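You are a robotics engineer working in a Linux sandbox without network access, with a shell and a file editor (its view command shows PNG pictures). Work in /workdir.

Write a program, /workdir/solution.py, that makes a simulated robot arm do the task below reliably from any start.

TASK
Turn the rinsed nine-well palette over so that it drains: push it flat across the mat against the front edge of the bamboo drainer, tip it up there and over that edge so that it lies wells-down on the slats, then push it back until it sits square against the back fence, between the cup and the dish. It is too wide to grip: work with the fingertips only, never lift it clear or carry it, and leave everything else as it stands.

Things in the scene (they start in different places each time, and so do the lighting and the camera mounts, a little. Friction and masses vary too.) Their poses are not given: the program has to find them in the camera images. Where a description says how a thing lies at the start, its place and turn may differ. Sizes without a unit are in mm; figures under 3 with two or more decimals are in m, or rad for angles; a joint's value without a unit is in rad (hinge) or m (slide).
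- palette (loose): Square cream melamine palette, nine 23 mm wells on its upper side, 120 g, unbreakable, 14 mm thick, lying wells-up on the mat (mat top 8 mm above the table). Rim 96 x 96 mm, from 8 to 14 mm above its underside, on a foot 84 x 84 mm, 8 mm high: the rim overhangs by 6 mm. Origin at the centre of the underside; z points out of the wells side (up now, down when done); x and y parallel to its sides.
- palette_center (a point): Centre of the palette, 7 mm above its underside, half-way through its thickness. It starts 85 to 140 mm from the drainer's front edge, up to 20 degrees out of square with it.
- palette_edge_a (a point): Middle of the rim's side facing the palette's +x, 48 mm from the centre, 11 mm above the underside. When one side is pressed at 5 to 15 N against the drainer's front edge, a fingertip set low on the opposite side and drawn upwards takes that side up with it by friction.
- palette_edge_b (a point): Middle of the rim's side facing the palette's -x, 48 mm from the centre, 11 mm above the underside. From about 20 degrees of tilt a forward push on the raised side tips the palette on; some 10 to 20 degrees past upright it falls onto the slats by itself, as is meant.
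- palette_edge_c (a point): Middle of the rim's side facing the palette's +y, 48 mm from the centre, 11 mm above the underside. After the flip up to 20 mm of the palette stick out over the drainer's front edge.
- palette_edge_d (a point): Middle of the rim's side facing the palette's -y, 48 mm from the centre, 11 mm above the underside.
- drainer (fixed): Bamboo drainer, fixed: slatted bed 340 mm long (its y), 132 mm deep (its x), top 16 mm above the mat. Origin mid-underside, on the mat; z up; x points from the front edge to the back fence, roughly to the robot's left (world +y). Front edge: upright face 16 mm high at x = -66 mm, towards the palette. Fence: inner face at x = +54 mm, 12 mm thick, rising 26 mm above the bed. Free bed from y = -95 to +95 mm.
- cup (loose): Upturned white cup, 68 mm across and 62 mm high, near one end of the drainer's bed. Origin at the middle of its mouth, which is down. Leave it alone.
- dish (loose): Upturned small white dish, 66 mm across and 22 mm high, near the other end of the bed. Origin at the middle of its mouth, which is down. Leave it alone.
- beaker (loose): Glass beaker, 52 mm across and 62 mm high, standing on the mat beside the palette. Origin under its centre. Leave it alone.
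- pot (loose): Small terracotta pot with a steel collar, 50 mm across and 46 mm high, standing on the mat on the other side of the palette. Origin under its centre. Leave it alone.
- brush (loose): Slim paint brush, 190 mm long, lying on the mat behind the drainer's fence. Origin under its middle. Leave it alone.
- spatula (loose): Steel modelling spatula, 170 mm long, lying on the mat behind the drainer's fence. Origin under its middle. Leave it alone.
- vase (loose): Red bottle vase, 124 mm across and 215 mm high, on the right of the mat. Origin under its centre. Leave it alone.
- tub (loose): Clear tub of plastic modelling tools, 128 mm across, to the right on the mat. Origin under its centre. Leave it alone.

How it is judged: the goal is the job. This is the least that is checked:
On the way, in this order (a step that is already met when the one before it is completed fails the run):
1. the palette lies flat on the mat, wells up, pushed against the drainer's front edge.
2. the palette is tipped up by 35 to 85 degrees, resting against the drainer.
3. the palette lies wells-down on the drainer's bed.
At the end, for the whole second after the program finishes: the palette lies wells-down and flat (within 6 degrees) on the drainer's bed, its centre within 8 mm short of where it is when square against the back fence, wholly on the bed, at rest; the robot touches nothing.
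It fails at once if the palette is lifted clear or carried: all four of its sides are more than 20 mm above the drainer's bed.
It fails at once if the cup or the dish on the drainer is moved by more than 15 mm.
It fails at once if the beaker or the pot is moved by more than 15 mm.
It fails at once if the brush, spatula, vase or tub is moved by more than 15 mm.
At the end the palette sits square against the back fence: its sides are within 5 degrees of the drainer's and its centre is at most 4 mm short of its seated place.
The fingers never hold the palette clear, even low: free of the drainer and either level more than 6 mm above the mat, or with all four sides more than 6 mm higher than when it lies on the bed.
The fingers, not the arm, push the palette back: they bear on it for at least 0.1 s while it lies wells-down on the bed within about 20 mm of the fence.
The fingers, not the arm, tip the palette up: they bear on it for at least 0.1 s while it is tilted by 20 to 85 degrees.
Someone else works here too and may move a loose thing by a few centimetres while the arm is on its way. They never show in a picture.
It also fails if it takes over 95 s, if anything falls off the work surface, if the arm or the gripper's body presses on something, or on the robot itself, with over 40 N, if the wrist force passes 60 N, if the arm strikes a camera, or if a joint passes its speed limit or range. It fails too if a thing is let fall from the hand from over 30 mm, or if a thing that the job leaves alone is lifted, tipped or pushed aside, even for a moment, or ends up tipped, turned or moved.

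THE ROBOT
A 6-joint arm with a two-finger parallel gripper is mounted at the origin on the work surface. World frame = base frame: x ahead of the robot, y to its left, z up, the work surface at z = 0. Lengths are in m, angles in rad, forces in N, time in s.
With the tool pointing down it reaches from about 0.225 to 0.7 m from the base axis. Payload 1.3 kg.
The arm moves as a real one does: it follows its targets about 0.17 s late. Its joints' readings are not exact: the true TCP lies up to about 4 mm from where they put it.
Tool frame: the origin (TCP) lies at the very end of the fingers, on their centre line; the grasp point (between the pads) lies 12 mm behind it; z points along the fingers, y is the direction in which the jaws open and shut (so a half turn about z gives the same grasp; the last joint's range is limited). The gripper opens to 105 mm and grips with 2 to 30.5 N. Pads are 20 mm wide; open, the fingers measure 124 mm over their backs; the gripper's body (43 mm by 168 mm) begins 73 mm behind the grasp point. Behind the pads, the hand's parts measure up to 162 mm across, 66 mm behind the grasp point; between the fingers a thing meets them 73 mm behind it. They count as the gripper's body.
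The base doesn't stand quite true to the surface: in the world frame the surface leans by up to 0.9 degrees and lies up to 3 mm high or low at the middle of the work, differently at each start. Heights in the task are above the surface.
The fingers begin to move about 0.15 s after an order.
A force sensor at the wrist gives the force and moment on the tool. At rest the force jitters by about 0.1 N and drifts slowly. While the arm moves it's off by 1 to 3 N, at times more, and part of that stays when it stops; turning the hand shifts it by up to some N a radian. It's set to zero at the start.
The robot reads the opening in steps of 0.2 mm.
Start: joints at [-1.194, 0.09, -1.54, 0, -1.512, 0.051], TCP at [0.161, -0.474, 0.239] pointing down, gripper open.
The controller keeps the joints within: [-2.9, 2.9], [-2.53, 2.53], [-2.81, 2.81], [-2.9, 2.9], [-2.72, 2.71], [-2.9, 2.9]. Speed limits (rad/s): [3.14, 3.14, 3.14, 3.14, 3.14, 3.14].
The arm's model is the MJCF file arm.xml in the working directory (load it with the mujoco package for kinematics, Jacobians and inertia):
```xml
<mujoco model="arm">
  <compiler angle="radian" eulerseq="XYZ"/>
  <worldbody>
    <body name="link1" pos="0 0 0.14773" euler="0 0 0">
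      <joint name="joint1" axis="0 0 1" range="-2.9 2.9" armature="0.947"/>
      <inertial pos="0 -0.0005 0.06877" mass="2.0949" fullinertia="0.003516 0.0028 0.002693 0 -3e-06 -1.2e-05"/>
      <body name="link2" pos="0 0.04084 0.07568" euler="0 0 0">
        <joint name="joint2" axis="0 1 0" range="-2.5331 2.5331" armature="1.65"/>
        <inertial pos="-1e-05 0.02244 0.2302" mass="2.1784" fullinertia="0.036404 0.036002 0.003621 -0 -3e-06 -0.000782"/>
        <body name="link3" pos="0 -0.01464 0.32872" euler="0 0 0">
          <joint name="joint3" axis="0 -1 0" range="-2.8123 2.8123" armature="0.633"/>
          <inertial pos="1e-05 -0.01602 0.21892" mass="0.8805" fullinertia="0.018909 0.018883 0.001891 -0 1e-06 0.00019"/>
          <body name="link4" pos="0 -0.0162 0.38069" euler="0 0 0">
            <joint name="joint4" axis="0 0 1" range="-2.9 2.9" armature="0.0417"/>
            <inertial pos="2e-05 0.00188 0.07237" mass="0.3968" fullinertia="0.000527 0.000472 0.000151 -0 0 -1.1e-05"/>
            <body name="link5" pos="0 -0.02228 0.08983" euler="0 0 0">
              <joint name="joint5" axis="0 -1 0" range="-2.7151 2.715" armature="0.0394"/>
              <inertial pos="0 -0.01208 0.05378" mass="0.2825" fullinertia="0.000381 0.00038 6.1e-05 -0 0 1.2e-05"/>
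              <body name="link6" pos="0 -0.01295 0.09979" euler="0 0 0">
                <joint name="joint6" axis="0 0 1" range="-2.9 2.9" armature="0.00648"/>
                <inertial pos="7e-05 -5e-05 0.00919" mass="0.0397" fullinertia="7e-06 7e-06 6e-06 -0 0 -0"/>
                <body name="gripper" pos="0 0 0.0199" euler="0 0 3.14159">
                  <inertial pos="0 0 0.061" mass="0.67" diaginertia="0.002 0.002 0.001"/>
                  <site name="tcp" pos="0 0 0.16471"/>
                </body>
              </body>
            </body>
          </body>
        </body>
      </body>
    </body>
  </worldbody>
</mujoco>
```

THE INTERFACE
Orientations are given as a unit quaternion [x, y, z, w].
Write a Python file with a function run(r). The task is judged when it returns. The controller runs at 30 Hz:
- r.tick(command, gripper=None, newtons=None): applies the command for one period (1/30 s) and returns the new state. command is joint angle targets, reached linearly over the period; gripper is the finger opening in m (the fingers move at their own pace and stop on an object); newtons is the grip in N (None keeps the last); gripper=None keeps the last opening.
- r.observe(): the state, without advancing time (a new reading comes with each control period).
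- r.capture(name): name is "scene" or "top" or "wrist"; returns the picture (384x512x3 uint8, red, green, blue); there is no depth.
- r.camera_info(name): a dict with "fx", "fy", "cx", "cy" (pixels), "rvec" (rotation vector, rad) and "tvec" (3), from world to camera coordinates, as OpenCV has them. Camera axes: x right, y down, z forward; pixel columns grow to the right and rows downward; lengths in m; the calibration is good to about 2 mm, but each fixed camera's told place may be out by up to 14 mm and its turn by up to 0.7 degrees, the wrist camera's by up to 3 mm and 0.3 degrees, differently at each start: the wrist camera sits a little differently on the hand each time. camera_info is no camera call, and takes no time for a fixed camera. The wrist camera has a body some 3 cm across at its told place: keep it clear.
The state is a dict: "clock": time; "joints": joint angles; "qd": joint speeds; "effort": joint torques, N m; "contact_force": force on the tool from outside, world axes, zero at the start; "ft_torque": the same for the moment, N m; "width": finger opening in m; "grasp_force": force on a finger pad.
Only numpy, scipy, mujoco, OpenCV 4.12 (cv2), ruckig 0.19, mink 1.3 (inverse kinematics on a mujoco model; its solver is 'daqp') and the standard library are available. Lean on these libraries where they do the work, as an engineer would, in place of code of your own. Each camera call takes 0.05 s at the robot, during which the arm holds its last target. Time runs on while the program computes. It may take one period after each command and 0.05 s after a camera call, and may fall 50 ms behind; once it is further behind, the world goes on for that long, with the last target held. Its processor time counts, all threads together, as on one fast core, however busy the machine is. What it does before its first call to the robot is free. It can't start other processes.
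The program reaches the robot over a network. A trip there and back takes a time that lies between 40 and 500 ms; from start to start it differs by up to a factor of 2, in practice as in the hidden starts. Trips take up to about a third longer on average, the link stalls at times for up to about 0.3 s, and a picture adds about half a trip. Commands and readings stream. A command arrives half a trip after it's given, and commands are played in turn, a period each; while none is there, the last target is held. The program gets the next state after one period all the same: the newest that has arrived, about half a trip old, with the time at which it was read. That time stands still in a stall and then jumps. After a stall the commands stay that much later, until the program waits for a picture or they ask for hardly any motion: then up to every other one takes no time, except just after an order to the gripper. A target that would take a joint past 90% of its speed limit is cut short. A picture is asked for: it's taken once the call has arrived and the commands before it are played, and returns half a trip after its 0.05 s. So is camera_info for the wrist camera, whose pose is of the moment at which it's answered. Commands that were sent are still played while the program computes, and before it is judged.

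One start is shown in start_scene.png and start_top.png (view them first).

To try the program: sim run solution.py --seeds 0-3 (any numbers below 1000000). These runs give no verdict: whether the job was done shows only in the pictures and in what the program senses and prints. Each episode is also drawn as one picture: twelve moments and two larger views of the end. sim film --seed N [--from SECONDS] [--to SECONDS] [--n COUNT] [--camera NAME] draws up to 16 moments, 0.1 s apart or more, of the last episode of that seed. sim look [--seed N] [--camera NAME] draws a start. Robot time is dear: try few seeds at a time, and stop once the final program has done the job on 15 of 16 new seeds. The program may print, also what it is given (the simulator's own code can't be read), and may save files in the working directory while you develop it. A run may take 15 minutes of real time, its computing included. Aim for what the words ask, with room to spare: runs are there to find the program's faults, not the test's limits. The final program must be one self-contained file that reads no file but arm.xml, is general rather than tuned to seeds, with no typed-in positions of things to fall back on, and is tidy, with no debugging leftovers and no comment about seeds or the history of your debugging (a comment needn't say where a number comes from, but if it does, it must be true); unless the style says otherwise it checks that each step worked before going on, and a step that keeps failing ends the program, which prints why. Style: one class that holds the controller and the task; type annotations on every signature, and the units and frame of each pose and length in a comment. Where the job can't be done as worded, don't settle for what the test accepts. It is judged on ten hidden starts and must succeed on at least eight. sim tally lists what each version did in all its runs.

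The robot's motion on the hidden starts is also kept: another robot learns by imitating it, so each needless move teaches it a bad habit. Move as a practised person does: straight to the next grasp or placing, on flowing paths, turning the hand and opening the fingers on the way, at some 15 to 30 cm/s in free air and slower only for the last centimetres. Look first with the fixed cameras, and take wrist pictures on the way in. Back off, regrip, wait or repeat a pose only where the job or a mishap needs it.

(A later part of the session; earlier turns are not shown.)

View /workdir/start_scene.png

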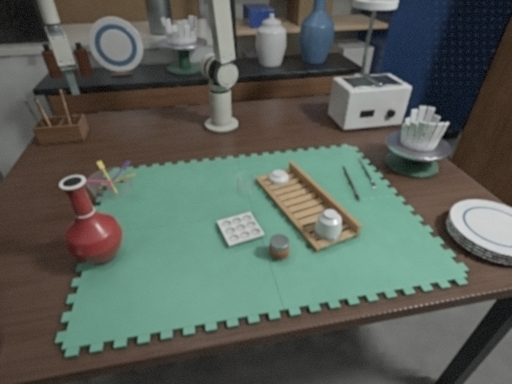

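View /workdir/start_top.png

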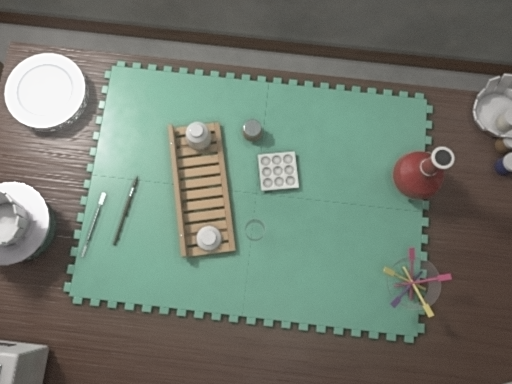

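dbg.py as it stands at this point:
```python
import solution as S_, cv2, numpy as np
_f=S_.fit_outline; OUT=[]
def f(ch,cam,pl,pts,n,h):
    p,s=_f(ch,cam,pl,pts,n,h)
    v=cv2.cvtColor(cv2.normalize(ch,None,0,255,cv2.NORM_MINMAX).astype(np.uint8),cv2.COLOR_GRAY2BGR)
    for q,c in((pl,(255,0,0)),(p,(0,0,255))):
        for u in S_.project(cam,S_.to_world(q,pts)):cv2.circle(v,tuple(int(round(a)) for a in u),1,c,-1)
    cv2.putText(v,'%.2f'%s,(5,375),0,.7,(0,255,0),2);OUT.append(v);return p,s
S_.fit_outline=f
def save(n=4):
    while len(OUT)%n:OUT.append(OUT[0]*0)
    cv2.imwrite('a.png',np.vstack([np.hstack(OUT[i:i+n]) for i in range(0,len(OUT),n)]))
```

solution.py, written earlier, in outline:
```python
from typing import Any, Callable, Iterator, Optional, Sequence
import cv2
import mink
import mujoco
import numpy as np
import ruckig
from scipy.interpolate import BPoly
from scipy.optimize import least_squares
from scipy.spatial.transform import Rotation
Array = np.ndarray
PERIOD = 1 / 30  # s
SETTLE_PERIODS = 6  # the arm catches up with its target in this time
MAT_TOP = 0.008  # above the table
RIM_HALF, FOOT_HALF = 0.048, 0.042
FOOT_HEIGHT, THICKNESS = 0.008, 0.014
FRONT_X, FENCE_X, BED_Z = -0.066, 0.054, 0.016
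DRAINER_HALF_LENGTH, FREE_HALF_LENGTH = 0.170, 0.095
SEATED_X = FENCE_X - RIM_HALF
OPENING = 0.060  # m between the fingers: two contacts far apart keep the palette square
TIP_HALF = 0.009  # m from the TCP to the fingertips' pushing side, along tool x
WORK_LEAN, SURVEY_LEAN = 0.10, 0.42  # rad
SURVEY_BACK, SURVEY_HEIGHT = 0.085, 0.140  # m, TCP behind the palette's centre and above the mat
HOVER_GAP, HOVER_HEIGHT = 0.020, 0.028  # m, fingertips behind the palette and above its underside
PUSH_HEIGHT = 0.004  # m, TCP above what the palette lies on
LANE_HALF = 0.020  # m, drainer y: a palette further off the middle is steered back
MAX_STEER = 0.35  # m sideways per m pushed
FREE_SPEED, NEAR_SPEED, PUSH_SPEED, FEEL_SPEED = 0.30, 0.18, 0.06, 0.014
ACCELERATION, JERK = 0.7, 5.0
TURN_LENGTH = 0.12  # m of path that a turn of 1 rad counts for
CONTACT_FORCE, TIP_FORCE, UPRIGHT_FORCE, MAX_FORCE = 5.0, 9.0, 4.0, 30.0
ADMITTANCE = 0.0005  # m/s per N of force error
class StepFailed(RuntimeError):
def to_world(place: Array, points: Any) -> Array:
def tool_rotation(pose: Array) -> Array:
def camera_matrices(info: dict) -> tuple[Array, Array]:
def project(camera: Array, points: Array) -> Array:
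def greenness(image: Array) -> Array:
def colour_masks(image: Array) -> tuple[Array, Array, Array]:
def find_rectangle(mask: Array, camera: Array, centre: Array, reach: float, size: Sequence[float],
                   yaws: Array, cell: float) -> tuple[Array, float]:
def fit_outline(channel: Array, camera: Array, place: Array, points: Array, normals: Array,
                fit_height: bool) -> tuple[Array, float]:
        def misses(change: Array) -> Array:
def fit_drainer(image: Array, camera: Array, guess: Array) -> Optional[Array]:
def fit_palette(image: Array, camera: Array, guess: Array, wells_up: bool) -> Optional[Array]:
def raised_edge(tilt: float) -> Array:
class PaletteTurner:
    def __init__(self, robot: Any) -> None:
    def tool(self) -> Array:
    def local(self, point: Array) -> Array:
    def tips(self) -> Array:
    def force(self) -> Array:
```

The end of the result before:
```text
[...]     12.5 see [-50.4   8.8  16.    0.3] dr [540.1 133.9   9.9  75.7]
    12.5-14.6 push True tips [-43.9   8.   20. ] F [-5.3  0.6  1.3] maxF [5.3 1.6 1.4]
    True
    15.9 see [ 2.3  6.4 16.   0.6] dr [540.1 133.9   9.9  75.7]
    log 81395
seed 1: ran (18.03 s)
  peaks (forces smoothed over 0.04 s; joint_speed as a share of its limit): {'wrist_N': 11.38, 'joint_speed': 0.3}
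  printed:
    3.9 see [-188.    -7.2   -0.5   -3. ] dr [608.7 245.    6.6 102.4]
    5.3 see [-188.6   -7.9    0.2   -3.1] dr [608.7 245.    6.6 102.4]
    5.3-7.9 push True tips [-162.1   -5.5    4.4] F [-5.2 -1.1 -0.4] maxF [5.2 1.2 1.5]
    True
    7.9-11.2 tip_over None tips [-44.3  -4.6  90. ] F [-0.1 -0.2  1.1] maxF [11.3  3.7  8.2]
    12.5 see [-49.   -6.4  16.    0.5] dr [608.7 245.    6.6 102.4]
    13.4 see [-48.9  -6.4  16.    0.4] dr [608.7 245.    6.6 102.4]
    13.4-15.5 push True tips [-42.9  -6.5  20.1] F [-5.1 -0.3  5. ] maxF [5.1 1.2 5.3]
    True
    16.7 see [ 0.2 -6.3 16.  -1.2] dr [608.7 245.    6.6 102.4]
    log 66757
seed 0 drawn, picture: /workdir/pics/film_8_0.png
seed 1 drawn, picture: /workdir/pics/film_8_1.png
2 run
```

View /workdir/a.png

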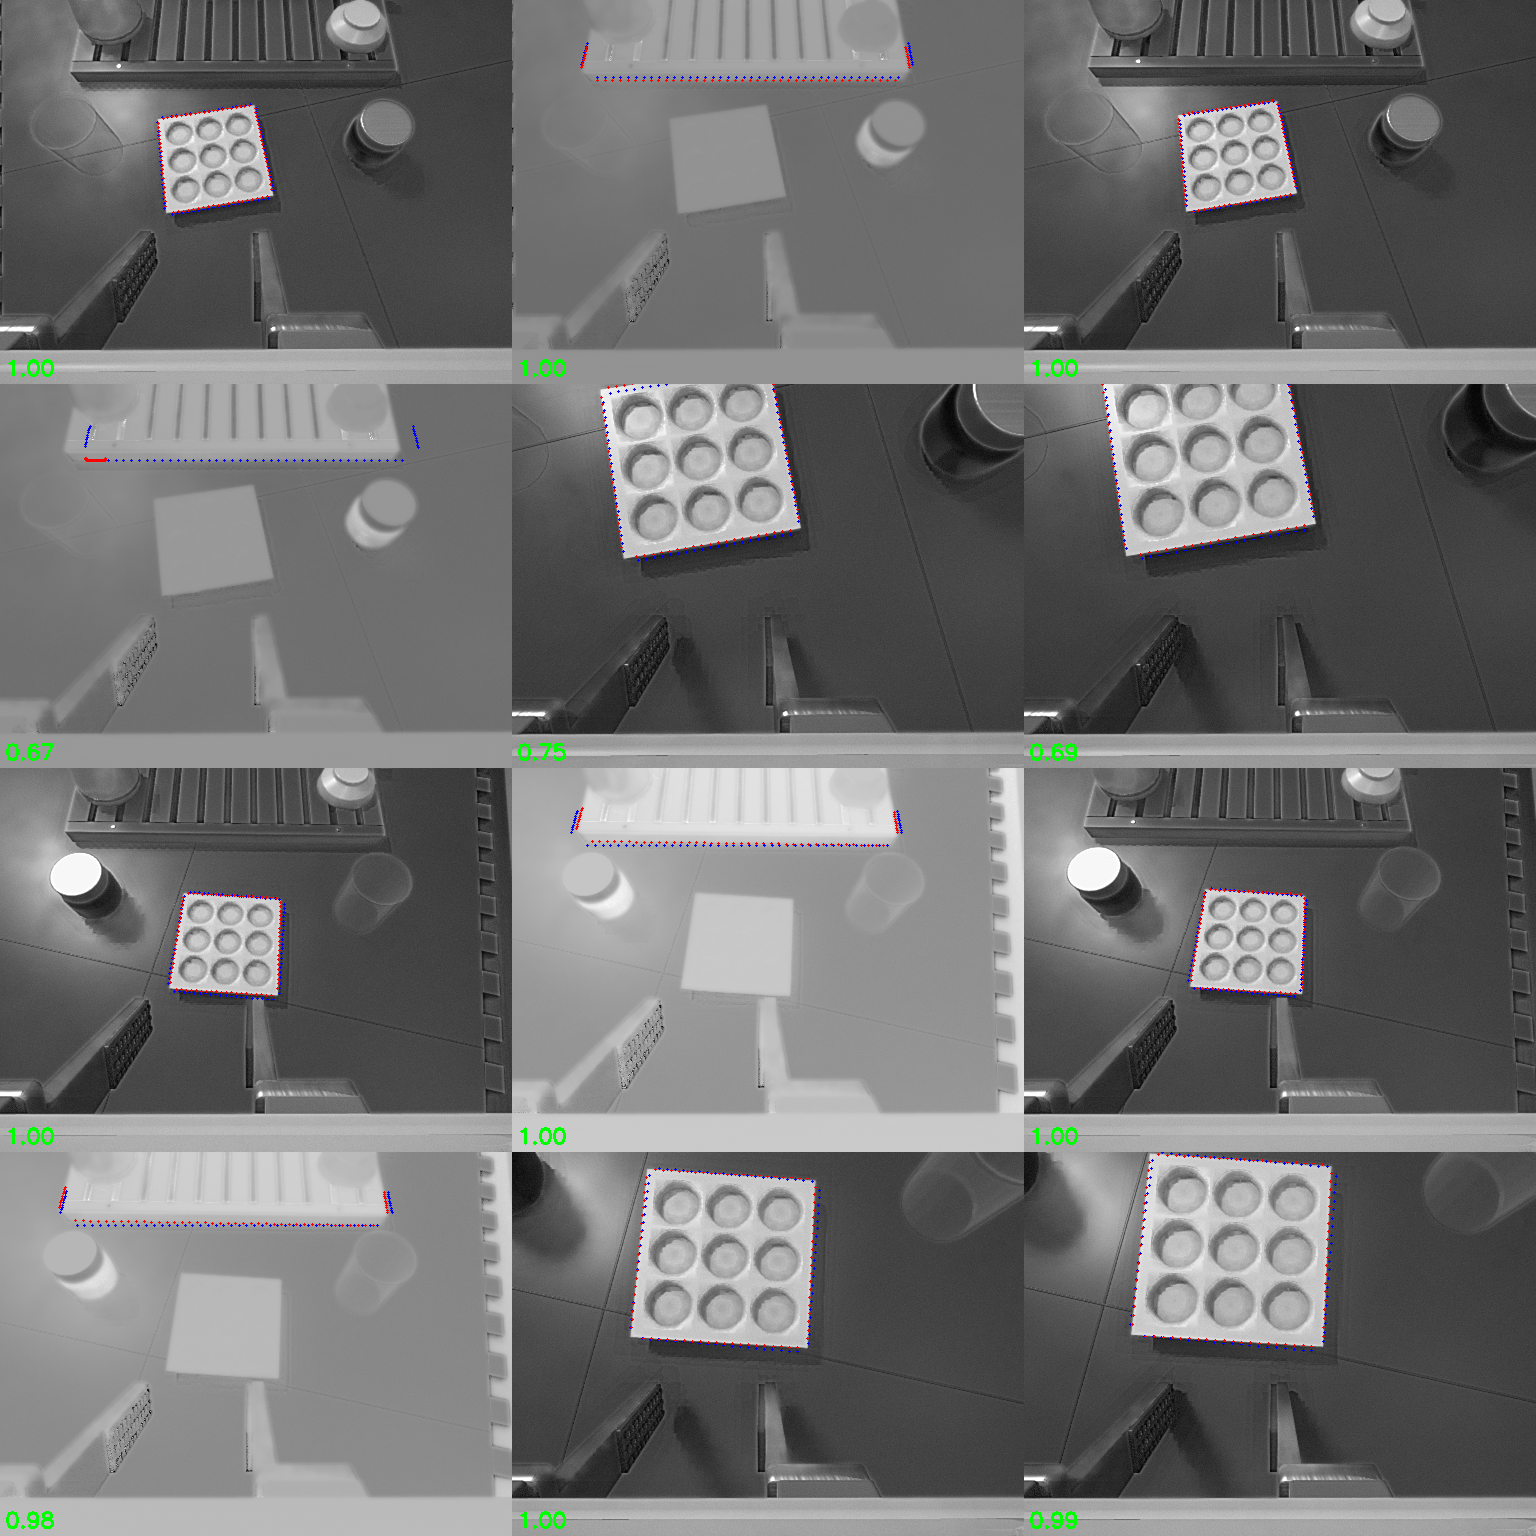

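```bash
cd /workdir; cat > lg.py <<'E'
import pickle,sys,numpy as np
np.set_printoptions(precision=1,suppress=True,linewidth=160)
L=pickle.load(open(f'data/r_{sys.argv[1]}.pkl','rb'))
a,b,k=float(sys.argv[2]),float(sys.argv[3]),int(sys.argv[4])
for t,c,m,F,s,p in L['t'][::k]:
    if a<t<b:print('%.2f'%t,c*1e3,m*1e3,F,'r %.1f ang %.0f'%(np.hypot(m[0]+.066,m[2])*1e3,np.degrees(np.arctan2(m[2],-m[0]-.066))))
E
cat > pv.py <<'E'
import dbg,pickle,sys
from solution import *
for k in sys.argv[1:]:
    L=pickle.load(open(f'data/r_{k}.pkl','rb'))
    for e in L['ev']:
        if e[0]=='see_palette' and e[3] is not None and e[3][2]>.01:
            (im,cam),_,_=L['pics'][e[5]];dbg.OUT.append(im[...,::-1])
            fit_palette(im,cam,np.r_[to_world(e[4],e[3][:3]),e[4][3]],False)
dbg.save(4)
E
python lg.py 81395 6.3 10.7 3; python lg.py 66757 7.6 11.6 3;python lg.py 66757 14.8 16.3 2; python pv.py 81395 66757; sim film --seed 1 --from 9.6 --to 11.8 --n 12 --camera wrist
```

View /workdir/a.png

```text
6.37 [-164.5    8.6    4.1] [-176.9    9.7    3.1] [-1.2  0.1 -0.7] r 111.0 ang 2
6.47 [-163.1    8.6    4.1] [-170.7    9.2    3.5] [-0.6  0.4 -0.3] r 104.8 ang 2
6.58 [-161.7    8.6    4.1] [-166.7    9.     3.8] [-1.   0.2 -0.6] r 100.7 ang 2
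6.68 [-160.3    8.6    4.1] [-164.5    8.9    3.9] [-0.4 -0.9 -0.2] r 98.6 ang 2
6.78 [-158.9    8.6    4.1] [-163.2    8.7    4. ] [-2.9 -0.5 -0.9] r 97.3 ang 2
6.88 [-157.6    8.6    4.1] [-163.1    8.5    4. ] [-6.  -0.7 -0.2] r 97.2 ang 2
6.98 [-157.5    8.6    4.8] [-163.     8.4    4. ] [-9.3 -0.2  0.7] r 97.0 ang 2
7.08 [-157.7    8.6    8.8] [-162.9    8.3    3.9] [-12.1   0.3   1.7] r 97.0 ang 2
7.17 [-157.8    8.6   14. ] [-162.9    8.3    4. ] [-12.9   0.8   1.6] r 97.0 ang 2
7.28 [-157.5    8.6   19.2] [-162.9    8.5    4.3] [-12.5  -1.9  -1.2] r 97.0 ang 3
7.38 [-156.8    8.6   24.3] [-163.     8.7    6.3] [-12.5  -2.4  -0.8] r 97.2 ang 4
7.47 [-155.8    8.6   29.3] [-163.     8.7   10.2] [-12.   -1.8  -0.5] r 97.5 ang 6
7.58 [-154.4    8.6   34.2] [-162.7    8.6   15.3] [-12.2  -2.1  -0.7] r 97.9 ang 9
7.68 [-152.7    8.6   38.9] [-162.2    8.5   20.9] [-13.5  -0.3   1. ] r 98.4 ang 12
7.78 [-150.7    8.6   43.6] [-161.4    8.5   26.1] [-13.2  -1.    1.5] r 98.9 ang 15
7.88 [-148.4    8.6   48.1] [-160.3    8.4   31.1] [-14.2  -0.2   3.5] r 99.3 ang 18
7.98 [-145.8    8.6   52.4] [-159.     8.3   36.1] [-16.4   1.2   3.8] r 99.7 ang 21
8.08 [-142.9    8.6   56.7] [-157.4    8.3   41. ] [-16.4   1.1   5.3] r 100.1 ang 24
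8.17 [-139.8    8.6   60.8] [-155.8    8.2   45. ] [-18.2   2.5   6.6] r 100.4 ang 27
8.28 [-136.5    8.6   64.7] [-153.5    8.1   50.1] [-19.    2.4   8.1] r 100.8 ang 30
8.38 [-132.9    8.6   68.6] [-150.9    8.    55.2] [-20.8   4.1  10.8] r 101.2 ang 33
8.48 [-128.7    8.6   71.9] [-142.7    7.8   58.6] [-2.7  0.3  2.1] r 96.5 ang 37
8.57 [-124.     8.6   75.1] [-137.4    8.4   62. ] [-2.8 -1.   0.5] r 94.5 ang 41
8.67 [-119.1    8.6   78. ] [-132.8    8.6   66.2] [-1.9 -0.9 -0.5] r 94.1 ang 45
8.78 [-114.     8.6   80.6] [-127.6    9.    70.5] [-0.6 -2.  -0. ] r 93.6 ang 49
8.87 [-108.7    8.6   82.7] [-123.2    9.1   73.9] [-0.8  0.3 -0.9] r 93.5 ang 52
8.98 [-103.3    8.6   84.6] [-117.5    9.    77.7] [-1.  -0.   0.7] r 93.2 ang 56
9.07 [-97.8   8.6  86.1] [-113.     8.9   80.2] [-1.2 -0.   0.3] r 93.0 ang 60
9.18 [-92.2   8.6  87.3] [-107.8    8.7   82.9] [-0.6 -0.2 -0.4] r 92.9 ang 63
9.27 [-86.5   8.6  88.1] [-103.     8.5   85.4] [-0.4 -0.9 -0.3] r 93.1 ang 67
9.38 [-80.7   8.6  88.5] [-97.    8.1  88.4] [-0.5 -0.   0. ] r 93.7 ang 71
9.45 [-75.    8.6  88.7] [-92.8   7.9  89.7] [-0.2 -0.2  0.6] r 93.6 ang 73
9.57 [-69.    8.6  88.6] [-85.8   8.1  89.8] [-0.3 -0.8 -0.3] r 92.0 ang 78
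9.68 [-62.9   8.6  88.6] [-81.1   8.4  89.5] [-1.2 -0.5  2.7] r 90.8 ang 80
9.78 [-56.9   8.6  88.6] [-75.8   8.2  90.1] [-0.8  1.8  4.3] r 90.6 ang 84
9.88 [-50.8   8.6  88.6] [-70.9   8.1  90.6] [-1.8  3.4  7.2] r 90.7 ang 87
9.97 [-44.7   8.6  88.6] [-64.7   8.   91. ] [-0.8  3.4  5.9] r 91.0 ang 91
10.07 [-39.1   8.6  88.6] [-59.1   8.   90.9] [0.5 0.5 3.4] r 91.1 ang 94
10.18 [-37.1   8.6  88.6] [-52.    8.1  90. ] [0.9 0.2 2.5] r 91.1 ang 99
10.28 [-37.3   8.6  88.7] [-46.8   8.6  88.9] [-0.7  0.1  0.9] r 90.9 ang 102
10.38 [-40.7   8.6  89.2] [-41.6   9.5  87.4] [-0.1 -0.1 -0.6] r 90.7 ang 106
10.48 [-50.6   8.6  90.3] [-38.9   9.5  87.4] [ 0.1 -0.6 -0.1] r 91.5 ang 107
10.58 [-66.3   8.5  89.9] [-38.6   9.3  87.7] [-0.1 -0.  -0.1] r 91.9 ang 107
10.68 [-83.1   8.4  84.6] [-41.8   8.   88. ] [ 0.3 -1.1  1.3] r 91.3 ang 105
7.64 [-159.9   -5.3    4.2] [-163.8   -5.3    4.3] [-0.7 -0.   0.1] r 97.9 ang 3
7.74 [-158.5   -5.3    4.2] [-162.4   -5.3    4.3] [-1.  -0.2  0.9] r 96.4 ang 3
7.84 [-157.1   -5.3    4.2] [-162.1   -5.5    4.4] [-4.2 -0.9 -0.1] r 96.2 ang 3
7.94 [-156.5   -5.3    4.5] [-162.    -5.5    4.4] [-6.9 -1.3 -0.1] r 96.1 ang 3
8.04 [-156.6   -5.3    7.3] [-162.    -5.5    4.6] [-8.6 -1.1 -0.4] r 96.1 ang 3
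8.14 [-156.6   -5.3   12.4] [-162.    -5.5    4.8] [-9.2 -1.2 -0.2] r 96.1 ang 3
8.24 [-156.2   -5.3   17.6] [-162.    -5.6    6.1] [-8.8 -0.7 -0.9] r 96.2 ang 4
8.34 [-155.5   -5.3   22.6] [-162.1   -5.2    9.1] [-10.3  -2.2  -0.6] r 96.5 ang 5
8.43 [-154.5   -5.3   27.6] [-162.    -4.9   12.9] [-9.7 -3.6 -0. ] r 96.9 ang 8
8.54 [-153.2   -5.3   32.4] [-161.6   -4.9   18.5] [-9.  -3.  -0.2] r 97.4 ang 11
8.63 [-151.4   -5.3   37.1] [-161.    -5.1   23.4] [-9.3 -2.9  1. ] r 97.8 ang 14
8.74 [-149.4   -5.3   41.7] [-159.9   -5.2   29. ] [-10.6  -2.7   1. ] r 98.3 ang 17
8.84 [-147.1   -5.3   46.1] [-158.7   -5.4   34.2] [-11.3  -2.5   2.6] r 98.8 ang 20
8.94 [-144.5   -5.3   50.3] [-157.1   -5.5   39.2] [-10.4  -1.4   2.3] r 99.2 ang 23
9.04 [-141.6   -5.3   54.4] [-154.    -5.    43.7] [-8.8 -0.3  3.3] r 98.2 ang 26
9.14 [-138.3   -5.3   58.2] [-151.5   -5.    48.2] [-8.9 -0.4  4.8] r 98.1 ang 29
9.24 [-134.8   -5.3   61.8] [-148.6   -5.1   52.6] [-8.8 -0.9  5.4] r 98.0 ang 32
9.34 [-131.    -5.3   65.2] [-145.2   -5.3   56.8] [-6.  -0.2  3.8] r 97.5 ang 36
9.44 [-126.8   -5.3   68.1] [-139.1   -4.5   59. ] [-4.3 -0.3  4.2] r 93.9 ang 39
9.54 [-122.5   -5.3   71.2] [-134.8   -4.7   62.9] [-4.4  0.1  4.4] r 93.2 ang 42
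9.64 [-117.9   -5.3   74.2] [-130.4   -4.9   66.5] [-5.4  1.3  5. ] r 92.6 ang 46
9.74 [-113.2   -5.3   77.1] [-126.1   -5.2   70. ] [-5.9  0.7  6.5] r 92.3 ang 49
9.84 [-108.3   -5.3   79.7] [-121.6   -5.3   73.5] [-5.8  1.2  7.3] r 92.2 ang 53
9.94 [-103.3   -5.3   82. ] [-116.8   -5.4   76.7] [-4.9  1.4  6.4] r 92.0 ang 56
10.04 [-98.   -5.3  83.9] [-111.7   -5.5   79.6] [-4.6  0.4  7.5] r 91.8 ang 60
10.14 [-92.7  -5.3  85.6] [-106.4   -5.5   82.2] [-4.5  0.6  7.8] r 91.6 ang 64
10.25 [-87.2  -5.3  86.9] [-100.5   -5.6   84.6] [-3.   0.9  8. ] r 91.4 ang 68
10.34 [-81.6  -5.3  87.9] [-95.2  -5.6  86.3] [-3.4  0.5  7.4] r 91.2 ang 71
10.44 [-75.9  -5.3  88.5] [-89.3  -5.6  87.9] [-1.9  1.2  7.9] r 90.9 ang 75
10.54 [-70.   -5.3  88.7] [-83.3  -5.6  88.9] [-1.7  1.   5.8] r 90.6 ang 79
10.64 [-64.   -5.3  88.7] [-77.3  -5.6  89.7] [-1.9  0.4  6. ] r 90.4 ang 83
10.73 [-57.9  -5.3  88.7] [-72.2  -5.6  90.2] [-1.4  1.1  6.4] r 90.4 ang 86
10.84 [-51.8  -5.3  88.7] [-65.5  -5.4  90.4] [0.5 0.3 6.2] r 90.4 ang 90
10.94 [-45.7  -5.3  88.7] [-59.2  -5.1  90.2] [ 0.8 -1.2  3.2] r 90.4 ang 94
11.04 [-39.7  -5.3  88.7] [-53.5  -4.9  90. ] [-0.5  0.6  1.3] r 90.9 ang 98
11.14 [-36.3  -5.3  88.7] [-48.   -4.7  90. ] [ 0.  -0.5  0. ] r 91.8 ang 101
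11.24 [-36.1  -5.3  88.7] [-42.6  -4.6  89.9] [ 0.7 -0.5  0.9] r 92.9 ang 105
11.34 [-38.   -5.3  89. ] [-38.5  -4.7  89.6] [ 1.  -0.5  0.7] r 93.7 ang 107
11.44 [-45.7  -5.2  90.1] [-36.8  -4.9  89.2] [-0.3 -0.3  0.3] r 93.8 ang 108
11.54 [-60.   -5.   90.5] [-36.8  -5.   89.1] [-0.  -0.2  0.6] r 93.8 ang 108
14.81 [-52.5  -6.7  20. ] [-68.6  -7.4  20.1] [-1.9 -0.1  3.9] r 20.3 ang 83
14.88 [-48.7  -6.7  20. ] [-64.6  -7.3  20.1] [-2.5 -0.1  5.3] r 20.1 ang 94
14.94 [-46.2  -6.7  20. ] [-60.6  -7.2  20.1] [-2.6  0.7  4. ] r 20.8 ang 105
15.01 [-45.   -6.7  20. ] [-56.5  -7.1  20.1] [-2.8  0.1  5.3] r 22.2 ang 115
15.07 [-44.1  -6.7  20. ] [-52.6  -7.   20.1] [-2.2 -0.4  5.1] r 24.2 ang 124
15.14 [-43.1  -6.7  20. ] [-49.4  -6.8  20.1] [-2.3  0.1  4.9] r 26.1 ang 130
15.21 [-42.2  -6.7  20. ] [-47.1  -6.7  20.1] [-2.2  0.3  4. ] r 27.6 ang 133
15.28 [-41.3  -6.7  20. ] [-45.6  -6.6  20.1] [-1.4 -0.   4.4] r 28.7 ang 135
15.34 [-40.3  -6.7  20. ] [-44.4  -6.5  20.1] [-2.4 -0.1  4.3] r 29.5 ang 137
15.41 [-39.4  -6.7  20. ] [-43.4  -6.5  20.1] [-2.2 -0.4  5. ] r 30.3 ang 138
15.47 [-38.5  -6.7  20. ] [-42.9  -6.5  20.1] [-5.1 -0.3  5. ] r 30.6 ang 139
15.53 [-38.7  -6.7  20. ] [-42.9  -6.5  20.1] [-5.6 -0.3  4.9] r 30.7 ang 139
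15.61 [-40.4  -6.7  20.2] [-42.8  -6.5  20.1] [-7.  -0.3  4.9] r 30.7 ang 139
15.68 [-44.6  -6.6  22. ] [-42.8  -6.5  20.1] [-7.7 -0.2  5. ] r 30.8 ang 139
15.73 [-49.7  -6.6  27.6] [-42.7  -6.5  20.2] [-7.8 -0.3  4.9] r 30.8 ang 139
15.81 [-54.1  -6.5  36.9] [-42.7  -6.5  20.2] [-7.8 -0.3  5.1] r 30.8 ang 139
15.87 [-57.3  -6.5  48.3] [-42.8  -6.5  20.1] [-7.2 -0.   5. ] r 30.8 ang 139
15.94 [-59.6  -6.5  60. ] [-43.   -6.4  20.2] [-1.4 -3.5  2.8] r 30.6 ang 139
16.01 [-61.2  -6.5  71.2] [-44.2  -3.4  21.2] [ 0.2  0.5 -0.7] r 30.4 ang 136
16.07 [-62.1  -6.5  80.2] [-47.4  -1.7  26. ] [ 0.1  1.9 -2.3] r 31.9 ang 126
16.14 [-62.6  -6.5  86.3] [-51.2  -2.   35.6] [ 1.   1.9 -0.9] r 38.6 ang 113
16.20 [-62.9  -6.5  89.3] [-54.4  -3.4  46.7] [2.  1.4 0.1] r 48.1 ang 104
16.27 [-62.9  -6.5  90.1] [-57.6  -5.2  61.2] [ 2.1 -0.5  0.1] r 61.8 ang 98
picture: /workdir/pics/part_0_1.png
```

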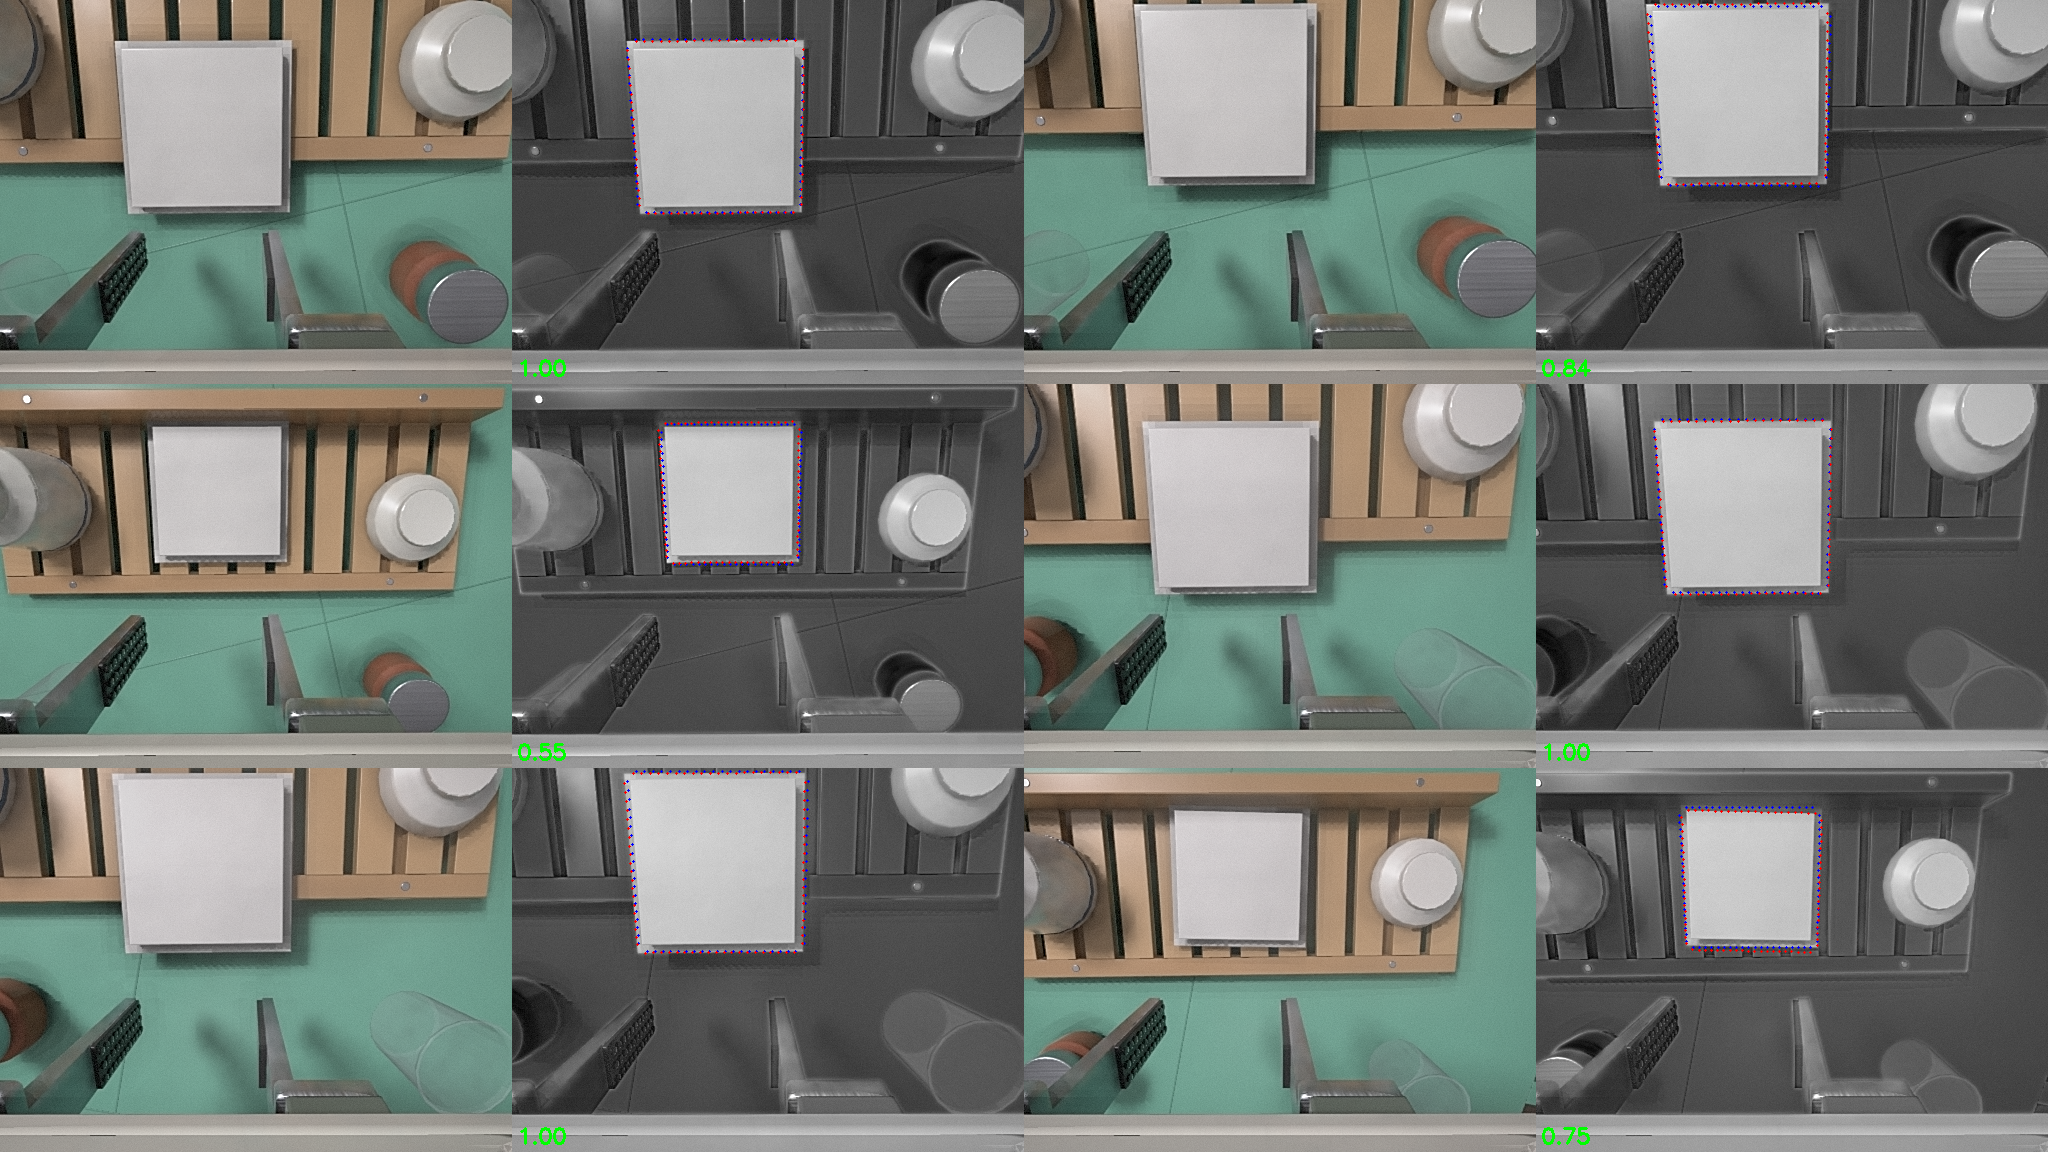

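```bash
cd /workdir; python lg.py 66757 13.3 14.9 2; cat > fall.py <<'E'
import mujoco,numpy as np
def go(mu1,mu2,v):
    m=mujoco.MjModel.from_xml_string(f'''<mujoco><option timestep=".001" cone="elliptic" impratio="5"/><default><geom solref=".004 1" friction="0.01"/></default><worldbody><geom type="plane" size="1 1 1" friction="{mu1}"/><geom type="box" size=".066 .17 .008" pos=".066 0 .008" friction="{mu2}"/>
    <body pos="-.0141 0 .048" euler="0 90 0"><freejoint/><geom type="box" size=".042 .042 .004" pos="0 0 .004" mass=".06"/><geom type="box" size=".048 .048 .003" pos="0 0 .011" mass=".06"/></body>
    <body pos="-.017 0 .112" gravcomp="1"><joint type="slide" axis="1 0 0"/><geom type="box" size=".01 .03 .02" mass="100" friction=".8"/></body></worldbody></mujoco>''')
    d=mujoco.MjData(m)
    for i in range(2000):
        d.qvel[6]=v if d.qpos[7]<.045 else 0;mujoco.mj_step(m,d)
    return round(48-d.qpos[0]*1e3)
for mu1 in(.3,.5,.8):
  for mu2 in(.2,.35,.6):print(mu1,mu2,[go(mu1,mu2,v) for v in(.03,.06,.12,.18,.25,.35)])
E
python fall.py
```

View /workdir/pics/part_0_1.png

```text
13.41 [-117.3   -6.8   44. ] [-117.1   -6.6   43.7] [-0.1 -0.4  0.4] r 67.2 ang 41
13.47 [-117.1   -6.8   43.2] [-117.1   -6.6   43.8] [ 0.  -0.3  0.6] r 67.3 ang 41
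13.54 [-116.4   -6.8   40.5] [-117.1   -6.7   43.9] [ 0.1 -0.4  0.6] r 67.3 ang 41
13.61 [-115.4   -6.8   36.7] [-117.1   -6.7   43.9] [-0.  -0.6  0.5] r 67.3 ang 41
13.68 [-114.    -6.7   32.9] [-117.1   -6.6   43.5] [-0.1 -0.5  0.6] r 67.1 ang 40
13.74 [-112.4   -6.7   29.2] [-117.1   -7.1   42.6] [-0.3 -0.8  0.9] r 66.5 ang 40
13.81 [-110.3   -6.7   25.8] [-117.2   -8.1   40.9] [-0.8 -0.8  0.2] r 65.5 ang 39
13.88 [-107.6   -6.7   22.8] [-116.9   -8.8   38.3] [-0.6 -1.   0.8] r 63.7 ang 37
13.94 [-104.1   -6.7   20.7] [-115.6   -8.5   34.4] [ 0.3 -0.3  0.5] r 60.4 ang 35
14.01 [-100.2   -6.7   20. ] [-113.5   -7.9   30.2] [-1.  -0.6  0.3] r 56.3 ang 32
14.07 [-96.2  -6.7  20. ] [-110.8   -7.3   26.4] [ 0.6 -0.1  0.1] r 52.0 ang 31
14.14 [-92.2  -6.7  20. ] [-107.5   -7.    23.5] [ 1.  -0.   0.3] r 47.7 ang 30
14.21 [-88.3  -6.7  20. ] [-103.8   -6.8   21.6] [0.5 0.4 1.1] r 43.5 ang 30
14.28 [-84.3  -6.7  20. ] [-99.8  -6.7  20.8] [0.6 0.4 0.9] r 39.7 ang 32
14.34 [-80.3  -6.7  20. ] [-95.9  -6.7  20.4] [0.4 1.2 1.3] r 36.2 ang 34
14.41 [-76.3  -6.7  20. ] [-92.2  -7.   20.3] [-0.   0.3  1.8] r 33.1 ang 38
14.47 [-72.4  -6.7  20. ] [-88.5  -7.2  20.3] [0.6 0.7 1.5] r 30.2 ang 42
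14.54 [-68.4  -6.7  20. ] [-84.6  -7.3  20.2] [-0.5  0.1  2.3] r 27.4 ang 47
14.61 [-64.4  -6.7  20. ] [-80.6  -7.4  20.2] [-1.  -0.4  3.1] r 24.9 ang 54
14.68 [-60.4  -6.7  20. ] [-76.7  -7.4  20.1] [-1.5 -0.6  3.5] r 22.8 ang 62
14.74 [-56.5  -6.7  20. ] [-72.7  -7.4  20.1] [-2.1  0.2  4.3] r 21.2 ang 72
14.81 [-52.5  -6.7  20. ] [-68.6  -7.4  20.1] [-1.9 -0.1  3.9] r 20.3 ang 83
14.88 [-48.7  -6.7  20. ] [-64.6  -7.3  20.1] [-2.5 -0.1  5.3] r 20.1 ang 94
0.3 0.2 [33, 33, 33, 34, 31, 32]
0.3 0.35 [32, 30, 31, 30, 31, 31]
0.3 0.6 [28, 29, 29, 29, 28, 27]
0.5 0.2 [35, 34, 35, 33, 34, 32]
0.5 0.35 [33, 31, 32, 32, 30, 31]
0.5 0.6 [28, 27, 30, 30, 27, 27]
0.8 0.2 [37, 35, 31, 34, 30, 34]
0.8 0.35 [34, 32, 31, 34, 33, 31]
0.8 0.6 [31, 27, 29, 29, 29, 27]
```

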